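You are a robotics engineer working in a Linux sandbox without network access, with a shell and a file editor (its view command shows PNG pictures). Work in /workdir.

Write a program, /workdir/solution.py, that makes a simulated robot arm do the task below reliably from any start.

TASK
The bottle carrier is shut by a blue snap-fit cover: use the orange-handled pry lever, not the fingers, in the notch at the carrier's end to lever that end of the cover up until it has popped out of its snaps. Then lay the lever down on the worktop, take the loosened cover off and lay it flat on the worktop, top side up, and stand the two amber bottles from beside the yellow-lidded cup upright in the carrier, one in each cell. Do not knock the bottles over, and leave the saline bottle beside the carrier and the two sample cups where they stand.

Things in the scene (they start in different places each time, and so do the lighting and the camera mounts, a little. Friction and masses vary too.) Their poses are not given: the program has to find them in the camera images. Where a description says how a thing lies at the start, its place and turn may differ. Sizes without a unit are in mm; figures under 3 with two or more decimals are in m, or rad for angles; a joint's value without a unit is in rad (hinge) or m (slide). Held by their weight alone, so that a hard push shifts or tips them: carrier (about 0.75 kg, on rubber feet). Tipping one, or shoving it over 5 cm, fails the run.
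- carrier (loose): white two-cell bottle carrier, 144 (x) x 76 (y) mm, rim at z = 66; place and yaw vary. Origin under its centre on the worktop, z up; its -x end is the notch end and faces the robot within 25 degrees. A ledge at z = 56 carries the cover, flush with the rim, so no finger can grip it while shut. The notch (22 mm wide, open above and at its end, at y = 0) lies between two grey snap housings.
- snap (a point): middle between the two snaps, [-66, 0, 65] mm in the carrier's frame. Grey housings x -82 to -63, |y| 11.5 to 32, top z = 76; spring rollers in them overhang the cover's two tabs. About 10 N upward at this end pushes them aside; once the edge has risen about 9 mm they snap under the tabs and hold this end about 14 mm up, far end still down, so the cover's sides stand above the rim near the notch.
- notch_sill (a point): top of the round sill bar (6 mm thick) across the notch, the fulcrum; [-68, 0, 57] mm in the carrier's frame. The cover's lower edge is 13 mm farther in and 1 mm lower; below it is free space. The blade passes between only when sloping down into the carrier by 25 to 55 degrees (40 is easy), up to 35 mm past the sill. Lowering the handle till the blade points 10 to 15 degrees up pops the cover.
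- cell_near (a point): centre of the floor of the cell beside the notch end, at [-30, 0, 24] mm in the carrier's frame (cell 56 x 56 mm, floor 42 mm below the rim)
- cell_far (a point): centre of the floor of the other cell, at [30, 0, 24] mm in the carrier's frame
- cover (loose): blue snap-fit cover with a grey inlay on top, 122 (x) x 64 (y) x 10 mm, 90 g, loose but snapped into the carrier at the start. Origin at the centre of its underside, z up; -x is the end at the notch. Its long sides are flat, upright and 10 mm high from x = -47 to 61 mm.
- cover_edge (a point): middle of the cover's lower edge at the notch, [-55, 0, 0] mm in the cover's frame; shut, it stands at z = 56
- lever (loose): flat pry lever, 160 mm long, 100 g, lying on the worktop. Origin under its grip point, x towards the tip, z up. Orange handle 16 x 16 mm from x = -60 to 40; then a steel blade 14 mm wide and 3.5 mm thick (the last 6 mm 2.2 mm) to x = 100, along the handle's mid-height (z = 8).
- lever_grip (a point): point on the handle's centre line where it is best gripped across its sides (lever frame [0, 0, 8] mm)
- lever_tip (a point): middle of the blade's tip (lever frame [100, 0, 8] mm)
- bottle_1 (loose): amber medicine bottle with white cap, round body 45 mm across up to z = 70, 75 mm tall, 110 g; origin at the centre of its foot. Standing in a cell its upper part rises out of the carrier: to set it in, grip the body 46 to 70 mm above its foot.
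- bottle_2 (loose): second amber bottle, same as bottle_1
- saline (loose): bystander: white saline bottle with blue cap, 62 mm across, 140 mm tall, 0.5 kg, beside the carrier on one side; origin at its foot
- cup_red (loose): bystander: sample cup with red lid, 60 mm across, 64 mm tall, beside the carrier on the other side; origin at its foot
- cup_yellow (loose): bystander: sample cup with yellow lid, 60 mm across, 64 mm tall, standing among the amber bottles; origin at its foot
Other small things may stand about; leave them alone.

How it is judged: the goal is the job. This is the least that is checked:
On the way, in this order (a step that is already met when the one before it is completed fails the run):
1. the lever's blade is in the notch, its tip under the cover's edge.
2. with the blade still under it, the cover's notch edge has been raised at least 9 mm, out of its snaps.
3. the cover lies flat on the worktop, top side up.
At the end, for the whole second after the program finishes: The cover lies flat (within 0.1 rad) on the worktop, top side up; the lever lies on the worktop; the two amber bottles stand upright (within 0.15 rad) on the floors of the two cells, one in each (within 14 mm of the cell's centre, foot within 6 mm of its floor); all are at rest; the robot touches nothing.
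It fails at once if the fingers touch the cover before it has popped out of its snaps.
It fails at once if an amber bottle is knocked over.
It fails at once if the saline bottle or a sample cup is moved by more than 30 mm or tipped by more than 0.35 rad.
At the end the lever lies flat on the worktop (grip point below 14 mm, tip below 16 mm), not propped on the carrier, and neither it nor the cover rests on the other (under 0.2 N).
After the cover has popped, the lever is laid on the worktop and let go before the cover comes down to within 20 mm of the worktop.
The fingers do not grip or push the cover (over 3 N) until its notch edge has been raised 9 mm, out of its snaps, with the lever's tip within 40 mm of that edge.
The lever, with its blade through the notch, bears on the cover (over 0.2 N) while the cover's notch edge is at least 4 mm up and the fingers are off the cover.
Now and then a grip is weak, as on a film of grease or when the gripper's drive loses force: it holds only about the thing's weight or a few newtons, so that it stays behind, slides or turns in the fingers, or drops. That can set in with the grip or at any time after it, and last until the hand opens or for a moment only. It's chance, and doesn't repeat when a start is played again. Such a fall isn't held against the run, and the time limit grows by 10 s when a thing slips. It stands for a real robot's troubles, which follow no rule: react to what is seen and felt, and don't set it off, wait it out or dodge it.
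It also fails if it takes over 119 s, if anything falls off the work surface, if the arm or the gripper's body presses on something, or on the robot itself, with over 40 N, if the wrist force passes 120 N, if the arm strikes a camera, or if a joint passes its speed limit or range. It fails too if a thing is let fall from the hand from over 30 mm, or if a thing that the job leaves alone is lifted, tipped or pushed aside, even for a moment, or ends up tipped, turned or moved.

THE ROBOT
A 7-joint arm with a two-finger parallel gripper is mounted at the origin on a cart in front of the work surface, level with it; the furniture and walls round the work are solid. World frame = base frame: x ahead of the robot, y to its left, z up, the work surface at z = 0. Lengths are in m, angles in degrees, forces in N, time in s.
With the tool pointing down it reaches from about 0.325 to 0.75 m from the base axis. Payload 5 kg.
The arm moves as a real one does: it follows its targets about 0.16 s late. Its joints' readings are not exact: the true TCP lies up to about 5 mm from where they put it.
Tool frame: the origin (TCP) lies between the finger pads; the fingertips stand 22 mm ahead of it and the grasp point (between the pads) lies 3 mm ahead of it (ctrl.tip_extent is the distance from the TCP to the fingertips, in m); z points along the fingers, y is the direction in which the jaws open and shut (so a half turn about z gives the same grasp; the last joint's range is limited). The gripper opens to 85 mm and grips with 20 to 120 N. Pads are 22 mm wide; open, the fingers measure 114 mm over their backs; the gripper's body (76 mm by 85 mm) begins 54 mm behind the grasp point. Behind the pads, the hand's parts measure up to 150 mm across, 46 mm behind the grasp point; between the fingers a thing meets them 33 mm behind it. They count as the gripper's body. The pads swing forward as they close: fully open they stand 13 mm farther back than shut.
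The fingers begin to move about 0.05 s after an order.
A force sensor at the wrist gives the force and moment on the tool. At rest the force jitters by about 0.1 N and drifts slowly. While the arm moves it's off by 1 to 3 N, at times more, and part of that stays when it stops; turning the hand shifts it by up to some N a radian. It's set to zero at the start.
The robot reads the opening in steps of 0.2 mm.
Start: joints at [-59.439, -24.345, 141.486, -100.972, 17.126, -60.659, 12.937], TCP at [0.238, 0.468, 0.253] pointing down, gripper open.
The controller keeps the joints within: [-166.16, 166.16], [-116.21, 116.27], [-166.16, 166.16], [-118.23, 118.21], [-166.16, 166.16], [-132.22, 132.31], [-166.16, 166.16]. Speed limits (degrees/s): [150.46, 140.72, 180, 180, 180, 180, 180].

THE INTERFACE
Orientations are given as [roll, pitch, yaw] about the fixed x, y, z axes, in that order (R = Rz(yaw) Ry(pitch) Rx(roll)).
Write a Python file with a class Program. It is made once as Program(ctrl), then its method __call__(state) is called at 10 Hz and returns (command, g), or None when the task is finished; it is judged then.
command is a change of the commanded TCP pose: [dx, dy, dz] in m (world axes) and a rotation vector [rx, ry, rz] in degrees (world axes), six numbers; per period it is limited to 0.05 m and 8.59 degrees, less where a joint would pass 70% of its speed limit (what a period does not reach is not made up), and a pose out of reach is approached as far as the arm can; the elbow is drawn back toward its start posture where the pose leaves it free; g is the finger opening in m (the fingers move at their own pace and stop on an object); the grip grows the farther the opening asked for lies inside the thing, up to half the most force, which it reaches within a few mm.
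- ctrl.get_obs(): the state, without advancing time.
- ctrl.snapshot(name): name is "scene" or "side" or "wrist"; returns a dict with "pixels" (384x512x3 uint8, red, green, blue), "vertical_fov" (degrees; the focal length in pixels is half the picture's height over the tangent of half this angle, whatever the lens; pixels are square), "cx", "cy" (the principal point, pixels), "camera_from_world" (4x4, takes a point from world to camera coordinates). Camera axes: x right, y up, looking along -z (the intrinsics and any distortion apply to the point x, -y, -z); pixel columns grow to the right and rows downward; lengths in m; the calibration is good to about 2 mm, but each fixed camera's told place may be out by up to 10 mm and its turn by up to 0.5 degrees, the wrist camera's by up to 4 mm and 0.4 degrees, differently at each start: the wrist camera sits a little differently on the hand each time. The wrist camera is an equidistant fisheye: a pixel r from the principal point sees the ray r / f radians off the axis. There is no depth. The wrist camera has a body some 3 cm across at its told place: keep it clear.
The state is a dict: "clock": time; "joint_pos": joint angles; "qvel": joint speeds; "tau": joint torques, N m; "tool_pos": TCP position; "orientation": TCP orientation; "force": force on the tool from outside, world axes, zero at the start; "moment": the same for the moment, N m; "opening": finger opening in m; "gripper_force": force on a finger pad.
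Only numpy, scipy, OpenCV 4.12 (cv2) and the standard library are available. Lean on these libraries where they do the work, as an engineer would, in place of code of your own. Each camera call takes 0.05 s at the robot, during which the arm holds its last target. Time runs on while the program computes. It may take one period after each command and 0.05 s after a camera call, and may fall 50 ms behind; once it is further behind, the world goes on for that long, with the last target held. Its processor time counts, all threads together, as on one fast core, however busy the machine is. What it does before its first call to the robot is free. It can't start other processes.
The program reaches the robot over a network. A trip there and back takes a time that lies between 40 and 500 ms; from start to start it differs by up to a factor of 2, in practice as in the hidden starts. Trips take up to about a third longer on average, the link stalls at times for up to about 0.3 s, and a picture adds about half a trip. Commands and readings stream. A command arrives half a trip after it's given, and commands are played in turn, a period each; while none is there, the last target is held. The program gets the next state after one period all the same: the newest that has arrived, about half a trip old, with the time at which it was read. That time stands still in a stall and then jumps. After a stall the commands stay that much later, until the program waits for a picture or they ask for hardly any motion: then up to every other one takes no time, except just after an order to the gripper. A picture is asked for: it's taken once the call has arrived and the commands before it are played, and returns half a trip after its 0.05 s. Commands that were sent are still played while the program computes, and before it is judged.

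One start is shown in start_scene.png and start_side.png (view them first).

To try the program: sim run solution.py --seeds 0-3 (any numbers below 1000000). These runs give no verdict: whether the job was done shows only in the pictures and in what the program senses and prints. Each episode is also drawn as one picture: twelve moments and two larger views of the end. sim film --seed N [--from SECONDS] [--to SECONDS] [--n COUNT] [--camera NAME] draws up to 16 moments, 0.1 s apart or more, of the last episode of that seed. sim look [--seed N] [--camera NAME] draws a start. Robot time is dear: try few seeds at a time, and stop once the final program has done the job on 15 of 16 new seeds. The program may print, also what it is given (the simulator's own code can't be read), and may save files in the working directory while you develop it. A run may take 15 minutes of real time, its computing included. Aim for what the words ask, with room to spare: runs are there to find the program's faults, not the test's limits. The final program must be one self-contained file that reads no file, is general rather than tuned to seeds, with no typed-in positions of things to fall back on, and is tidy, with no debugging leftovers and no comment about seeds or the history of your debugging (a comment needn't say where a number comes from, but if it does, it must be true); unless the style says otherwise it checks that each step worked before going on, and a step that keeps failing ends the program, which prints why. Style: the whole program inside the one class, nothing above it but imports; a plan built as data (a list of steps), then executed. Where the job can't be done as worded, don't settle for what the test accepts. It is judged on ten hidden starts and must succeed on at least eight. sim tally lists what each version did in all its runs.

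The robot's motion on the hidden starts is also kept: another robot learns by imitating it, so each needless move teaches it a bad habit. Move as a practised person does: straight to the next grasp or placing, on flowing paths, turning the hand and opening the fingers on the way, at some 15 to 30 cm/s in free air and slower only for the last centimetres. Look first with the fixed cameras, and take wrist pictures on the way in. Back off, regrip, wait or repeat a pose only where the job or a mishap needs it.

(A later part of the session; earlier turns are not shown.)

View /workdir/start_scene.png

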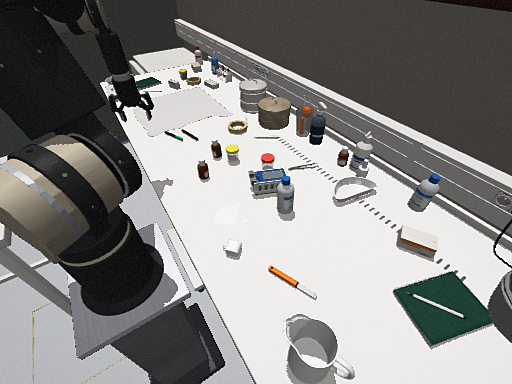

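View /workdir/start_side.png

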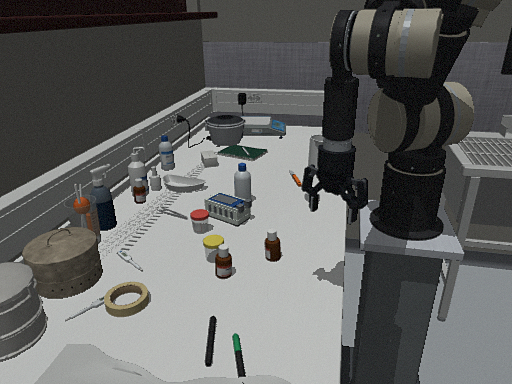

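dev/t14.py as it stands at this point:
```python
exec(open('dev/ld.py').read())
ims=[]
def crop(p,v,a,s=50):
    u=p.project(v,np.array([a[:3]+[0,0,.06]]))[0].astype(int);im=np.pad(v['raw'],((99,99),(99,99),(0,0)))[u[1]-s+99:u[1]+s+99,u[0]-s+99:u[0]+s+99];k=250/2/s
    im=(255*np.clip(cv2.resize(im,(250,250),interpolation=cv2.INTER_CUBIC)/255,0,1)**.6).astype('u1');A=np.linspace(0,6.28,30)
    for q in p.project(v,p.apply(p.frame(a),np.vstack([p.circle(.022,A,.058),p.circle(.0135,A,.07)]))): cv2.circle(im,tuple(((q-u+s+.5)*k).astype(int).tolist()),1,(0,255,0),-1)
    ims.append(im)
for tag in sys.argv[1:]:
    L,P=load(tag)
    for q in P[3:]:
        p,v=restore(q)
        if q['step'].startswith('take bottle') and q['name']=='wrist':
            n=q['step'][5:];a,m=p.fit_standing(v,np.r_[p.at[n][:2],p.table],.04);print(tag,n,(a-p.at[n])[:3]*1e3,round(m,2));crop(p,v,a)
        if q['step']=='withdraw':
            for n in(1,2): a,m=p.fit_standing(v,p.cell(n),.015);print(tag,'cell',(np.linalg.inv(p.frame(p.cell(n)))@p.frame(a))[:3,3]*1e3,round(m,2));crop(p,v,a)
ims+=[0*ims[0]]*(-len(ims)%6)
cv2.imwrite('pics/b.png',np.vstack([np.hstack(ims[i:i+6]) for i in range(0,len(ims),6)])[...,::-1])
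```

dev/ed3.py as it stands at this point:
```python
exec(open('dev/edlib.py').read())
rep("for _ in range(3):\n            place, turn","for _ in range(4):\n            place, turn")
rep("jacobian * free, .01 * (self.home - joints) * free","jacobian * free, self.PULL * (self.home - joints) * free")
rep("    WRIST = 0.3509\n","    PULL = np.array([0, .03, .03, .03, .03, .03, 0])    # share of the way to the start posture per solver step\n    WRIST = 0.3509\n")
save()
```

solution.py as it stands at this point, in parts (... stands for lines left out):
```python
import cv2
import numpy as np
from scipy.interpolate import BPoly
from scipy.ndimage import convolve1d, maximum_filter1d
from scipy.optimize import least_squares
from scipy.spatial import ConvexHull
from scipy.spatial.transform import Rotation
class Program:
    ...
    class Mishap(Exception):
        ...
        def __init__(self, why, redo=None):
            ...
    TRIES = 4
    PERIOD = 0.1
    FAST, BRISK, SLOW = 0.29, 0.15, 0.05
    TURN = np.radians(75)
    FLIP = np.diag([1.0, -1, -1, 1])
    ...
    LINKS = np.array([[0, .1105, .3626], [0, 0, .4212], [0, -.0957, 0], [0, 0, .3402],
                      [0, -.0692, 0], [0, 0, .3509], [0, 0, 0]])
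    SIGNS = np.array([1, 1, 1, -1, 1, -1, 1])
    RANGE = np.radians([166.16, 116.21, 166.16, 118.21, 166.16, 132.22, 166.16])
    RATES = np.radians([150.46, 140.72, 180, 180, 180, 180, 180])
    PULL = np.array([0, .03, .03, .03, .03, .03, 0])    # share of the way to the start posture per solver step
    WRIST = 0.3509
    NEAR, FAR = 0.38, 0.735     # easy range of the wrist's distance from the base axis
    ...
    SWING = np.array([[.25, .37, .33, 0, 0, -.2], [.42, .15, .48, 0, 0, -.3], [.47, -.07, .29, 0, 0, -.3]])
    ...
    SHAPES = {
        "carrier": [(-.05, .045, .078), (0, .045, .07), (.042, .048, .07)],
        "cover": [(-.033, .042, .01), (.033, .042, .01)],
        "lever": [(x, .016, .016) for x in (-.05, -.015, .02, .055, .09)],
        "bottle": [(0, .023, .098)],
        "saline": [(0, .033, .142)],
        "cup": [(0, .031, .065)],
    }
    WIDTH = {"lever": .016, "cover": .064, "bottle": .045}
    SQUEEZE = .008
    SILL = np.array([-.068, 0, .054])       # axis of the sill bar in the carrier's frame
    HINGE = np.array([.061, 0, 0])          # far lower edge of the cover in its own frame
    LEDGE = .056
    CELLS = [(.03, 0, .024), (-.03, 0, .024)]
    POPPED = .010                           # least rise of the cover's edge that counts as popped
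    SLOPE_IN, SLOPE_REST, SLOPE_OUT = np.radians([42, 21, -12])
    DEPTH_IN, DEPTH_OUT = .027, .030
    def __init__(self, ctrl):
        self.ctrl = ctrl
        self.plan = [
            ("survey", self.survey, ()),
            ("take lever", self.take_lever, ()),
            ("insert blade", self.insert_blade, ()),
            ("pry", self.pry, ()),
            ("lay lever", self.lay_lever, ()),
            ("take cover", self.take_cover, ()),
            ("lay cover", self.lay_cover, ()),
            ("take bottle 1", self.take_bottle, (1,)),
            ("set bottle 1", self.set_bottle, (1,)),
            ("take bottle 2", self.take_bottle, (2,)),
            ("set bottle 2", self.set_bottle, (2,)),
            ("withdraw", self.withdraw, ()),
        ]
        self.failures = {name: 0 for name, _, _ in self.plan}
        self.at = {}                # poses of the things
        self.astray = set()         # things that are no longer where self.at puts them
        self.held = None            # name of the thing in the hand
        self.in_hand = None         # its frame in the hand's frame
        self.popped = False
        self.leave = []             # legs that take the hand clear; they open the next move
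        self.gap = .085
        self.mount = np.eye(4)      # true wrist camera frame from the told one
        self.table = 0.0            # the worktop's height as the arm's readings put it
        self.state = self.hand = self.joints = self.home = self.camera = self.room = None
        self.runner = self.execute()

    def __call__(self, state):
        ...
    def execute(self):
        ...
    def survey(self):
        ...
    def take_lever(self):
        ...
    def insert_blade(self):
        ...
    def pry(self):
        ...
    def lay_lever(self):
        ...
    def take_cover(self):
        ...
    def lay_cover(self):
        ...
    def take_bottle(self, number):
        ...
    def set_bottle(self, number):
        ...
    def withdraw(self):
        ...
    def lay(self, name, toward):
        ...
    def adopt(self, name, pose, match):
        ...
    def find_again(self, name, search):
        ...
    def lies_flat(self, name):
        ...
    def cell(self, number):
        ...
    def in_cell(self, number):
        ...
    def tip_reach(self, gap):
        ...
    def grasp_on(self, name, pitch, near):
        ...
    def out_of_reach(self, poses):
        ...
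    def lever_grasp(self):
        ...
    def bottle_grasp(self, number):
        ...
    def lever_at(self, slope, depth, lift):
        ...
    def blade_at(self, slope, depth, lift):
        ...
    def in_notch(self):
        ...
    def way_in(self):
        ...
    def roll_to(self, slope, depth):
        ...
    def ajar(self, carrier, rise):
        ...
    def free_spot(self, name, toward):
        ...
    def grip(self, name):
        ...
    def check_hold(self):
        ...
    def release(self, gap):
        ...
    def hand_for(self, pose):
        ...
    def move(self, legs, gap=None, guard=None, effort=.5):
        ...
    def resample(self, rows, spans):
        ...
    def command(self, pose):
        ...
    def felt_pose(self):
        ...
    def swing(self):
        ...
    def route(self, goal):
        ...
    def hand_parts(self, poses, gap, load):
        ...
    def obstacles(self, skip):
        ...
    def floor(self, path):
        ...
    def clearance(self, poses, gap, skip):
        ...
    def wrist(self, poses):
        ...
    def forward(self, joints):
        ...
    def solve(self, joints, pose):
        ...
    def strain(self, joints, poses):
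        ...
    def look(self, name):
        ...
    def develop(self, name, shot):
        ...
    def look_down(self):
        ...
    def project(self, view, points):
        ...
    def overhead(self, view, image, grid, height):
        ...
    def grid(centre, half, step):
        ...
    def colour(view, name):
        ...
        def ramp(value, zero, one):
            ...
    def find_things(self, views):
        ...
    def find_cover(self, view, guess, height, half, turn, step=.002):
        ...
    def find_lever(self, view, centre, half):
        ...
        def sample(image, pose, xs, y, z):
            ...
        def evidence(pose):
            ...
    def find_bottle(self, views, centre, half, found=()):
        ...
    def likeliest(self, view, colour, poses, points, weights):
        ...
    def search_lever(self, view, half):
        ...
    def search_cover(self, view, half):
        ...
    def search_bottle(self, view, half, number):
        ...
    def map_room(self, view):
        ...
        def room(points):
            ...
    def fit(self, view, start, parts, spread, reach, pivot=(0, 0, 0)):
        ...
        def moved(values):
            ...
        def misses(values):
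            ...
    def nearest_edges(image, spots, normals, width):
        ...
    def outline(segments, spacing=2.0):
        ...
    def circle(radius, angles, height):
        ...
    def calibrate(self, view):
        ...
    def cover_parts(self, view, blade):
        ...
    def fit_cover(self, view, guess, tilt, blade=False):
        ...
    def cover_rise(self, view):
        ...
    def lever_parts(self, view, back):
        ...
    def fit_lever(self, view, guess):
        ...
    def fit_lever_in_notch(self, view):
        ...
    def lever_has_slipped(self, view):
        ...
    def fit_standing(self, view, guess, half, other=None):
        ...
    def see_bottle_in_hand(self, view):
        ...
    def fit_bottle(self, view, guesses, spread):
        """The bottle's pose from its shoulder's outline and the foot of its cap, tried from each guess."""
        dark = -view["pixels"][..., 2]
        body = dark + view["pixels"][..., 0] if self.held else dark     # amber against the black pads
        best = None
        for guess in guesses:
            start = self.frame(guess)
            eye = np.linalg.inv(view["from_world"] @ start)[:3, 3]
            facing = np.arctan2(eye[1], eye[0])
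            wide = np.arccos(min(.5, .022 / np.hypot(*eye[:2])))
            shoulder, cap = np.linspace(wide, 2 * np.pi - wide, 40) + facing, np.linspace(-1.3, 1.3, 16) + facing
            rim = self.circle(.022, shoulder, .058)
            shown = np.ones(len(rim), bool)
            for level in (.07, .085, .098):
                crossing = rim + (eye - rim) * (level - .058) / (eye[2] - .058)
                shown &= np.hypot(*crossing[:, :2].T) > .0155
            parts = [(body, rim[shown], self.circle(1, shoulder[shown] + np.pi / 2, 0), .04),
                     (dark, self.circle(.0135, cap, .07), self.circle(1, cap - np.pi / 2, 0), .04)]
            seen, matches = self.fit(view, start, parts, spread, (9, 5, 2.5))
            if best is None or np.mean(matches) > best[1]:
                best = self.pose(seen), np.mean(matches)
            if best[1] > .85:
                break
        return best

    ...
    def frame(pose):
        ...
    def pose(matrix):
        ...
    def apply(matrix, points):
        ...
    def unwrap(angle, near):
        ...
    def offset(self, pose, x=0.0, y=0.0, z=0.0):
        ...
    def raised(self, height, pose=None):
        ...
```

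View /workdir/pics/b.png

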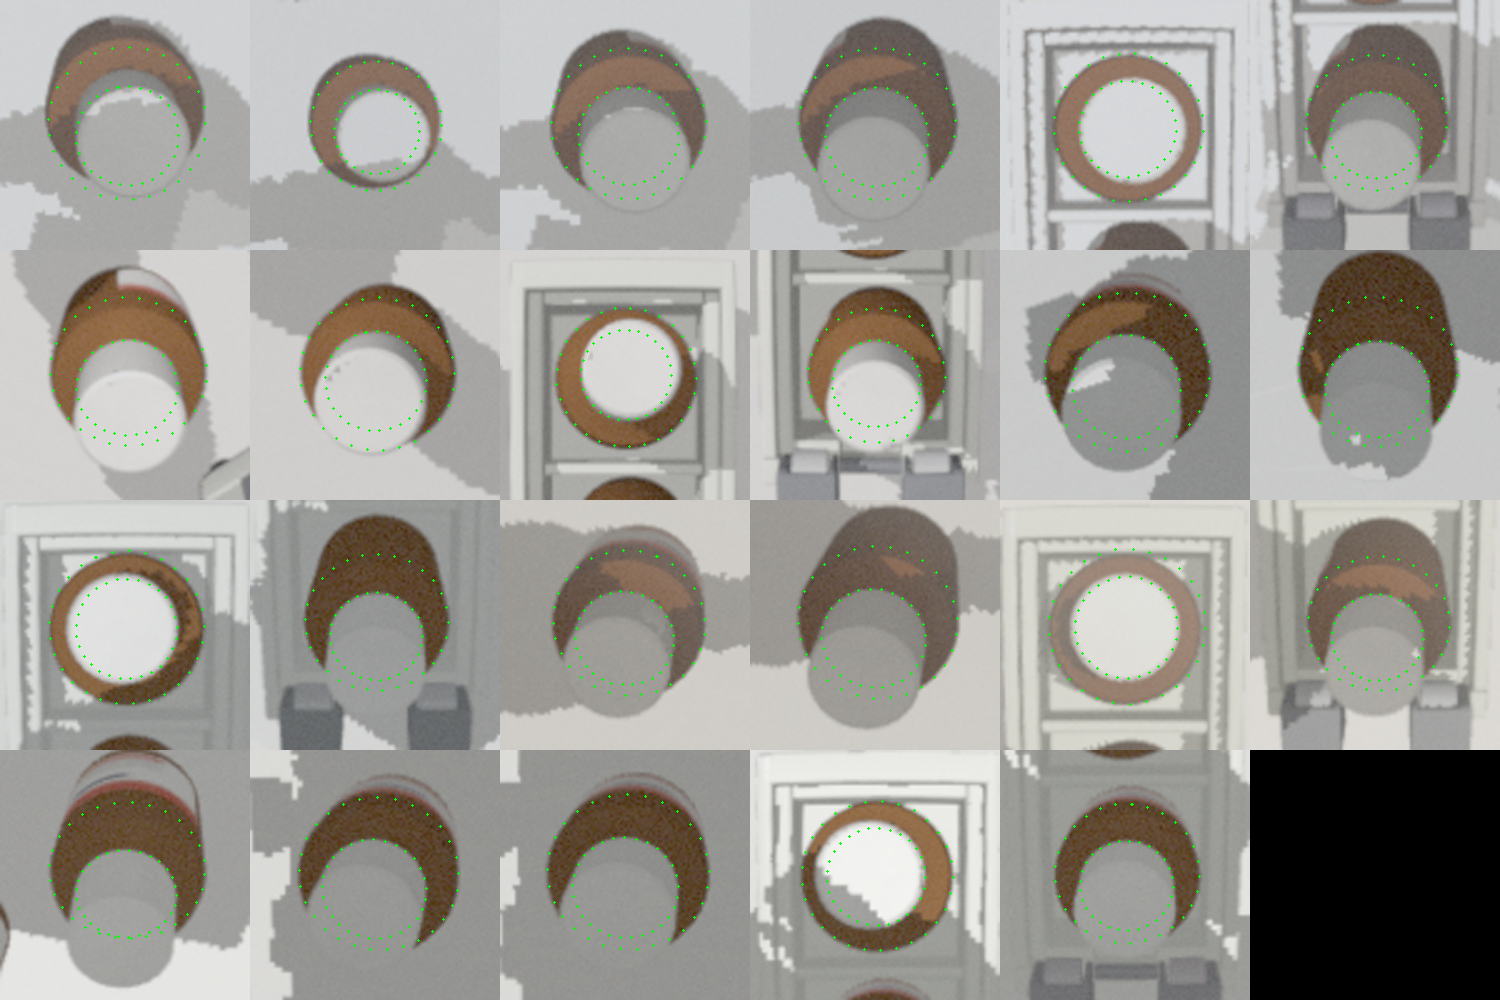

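```bash
cd /workdir && cat > dev/ed9.py <<'EOF'
exec(open('dev/edlib.py').read())
between('''        """The bottle's pose from its shoulder's''','''            if best is None or np.mean(matches)''','''        """The bottle's pose from the outlines of its shoulder and its cap, tried from each guess."""
        amber, best = self.colour(view, "amber"), None
        for guess in guesses:
            start = self.frame(guess)
            eye = np.linalg.inv(view["from_world"] @ start)[:3, 3]
            facing, off = np.arctan2(eye[1], eye[0]), np.hypot(*eye[:2])
            wide = np.arccos(min(.5, .022 / off))
            shoulder, cap = np.linspace(wide, 2 * np.pi - wide, 40) + facing, np.linspace(-1.3, 1.3, 16) + facing
            rim = self.circle(.022, shoulder, .058)
            shown = np.ones(len(rim), bool)
            for level in (.07, .082, .094):
                crossing = rim + (eye - rim) * (level - .058) / (eye[2] - .058)
                shown &= np.hypot(*crossing[:, :2].T) > .017
            levels = np.where(off * np.cos(cap - facing) > .0135, .07, .09)
            parts = [(amber, rim[shown], self.circle(1, shoulder[shown] + np.pi / 2, 0), .1),
                     (amber, self.circle(.0135, cap, levels), self.circle(1, cap - np.pi / 2, 0), .1)]
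            seen, matches = self.fit(view, start, parts, spread, (9, 5, 2.5))
''')
save()
EOF
python3 dev/ed9.py; cat >> dev/t14.py <<'EOF'
for tag in sys.argv[1:3]:
    L,P=load(tag)
    for q in P[3:]:
        p,v=restore(q)
        if q['step'].startswith('set bottle'):
            g=p.pose(v['hand']@p.in_hand);a,m=p.fit_bottle(v,[g],[.0002,.001,.006,0,0,0]);print('held',(a-g)[:3]*1e3,m)
EOF
python3 dev/t14.py 7d207 9aaf5 1f0e5 da940 1e1b9
```

```text
7d207 bottle 1 [ 4.18 -8.18  1.99] 0.94
7d207 bottle 1 [ 3.5  -7.75  1.92] 0.91
7d207 bottle 1 [ 1.33 -0.84  0.05] 0.94
7d207 bottle 2 [ 2.14 -5.4   2.08] 1.0
7d207 cell [0.01 0.65 0.65] 0.62
7d207 cell [-0.06  0.17  0.22] 1.0
9aaf5 bottle 1 [-9.76 -5.62  1.59] 0.97
9aaf5 bottle 2 [-6.75  3.85  1.57] 0.97
9aaf5 cell [ 0.12 -0.74  0.58] 0.79
9aaf5 cell [-0.74 -1.49  0.41] 0.94
1f0e5 bottle 1 [ 6.8  -0.56  1.67] 1.0
1f0e5 bottle 2 [-1.73 -2.65  1.02] 1.0
1f0e5 cell [3.47 1.02 3.56] 0.78
1f0e5 cell [-2.27  0.68  0.24] 1.0
da940 bottle 1 [ 3.69  2.74 -0.28] 1.0
da940 bottle 2 [-4.86  3.35 -0.2 ] 1.0
da940 cell [ 4.74 -0.41  2.39] 0.72
da940 cell [-2.77 -0.04  0.12] 1.0
1e1b9 bottle 1 [-3.    4.78  3.12] 0.97
1e1b9 bottle 2 [4.75 8.96 2.27] 1.0
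1e1b9 bottle 2 [4.71 9.03 2.1 ] 1.0
1e1b9 cell [2.29 1.44 0.05] 0.75
1e1b9 cell [ 4.5  -0.1   0.44] 1.0
held [ 0.38 -0.73 -0.92] 0.90625
held [ 0.41  0.06 -1.68] 0.90625
held [ 0.07 -0.29  0.21] 0.875
held [0.68 0.32 1.2 ] 0.8125
```

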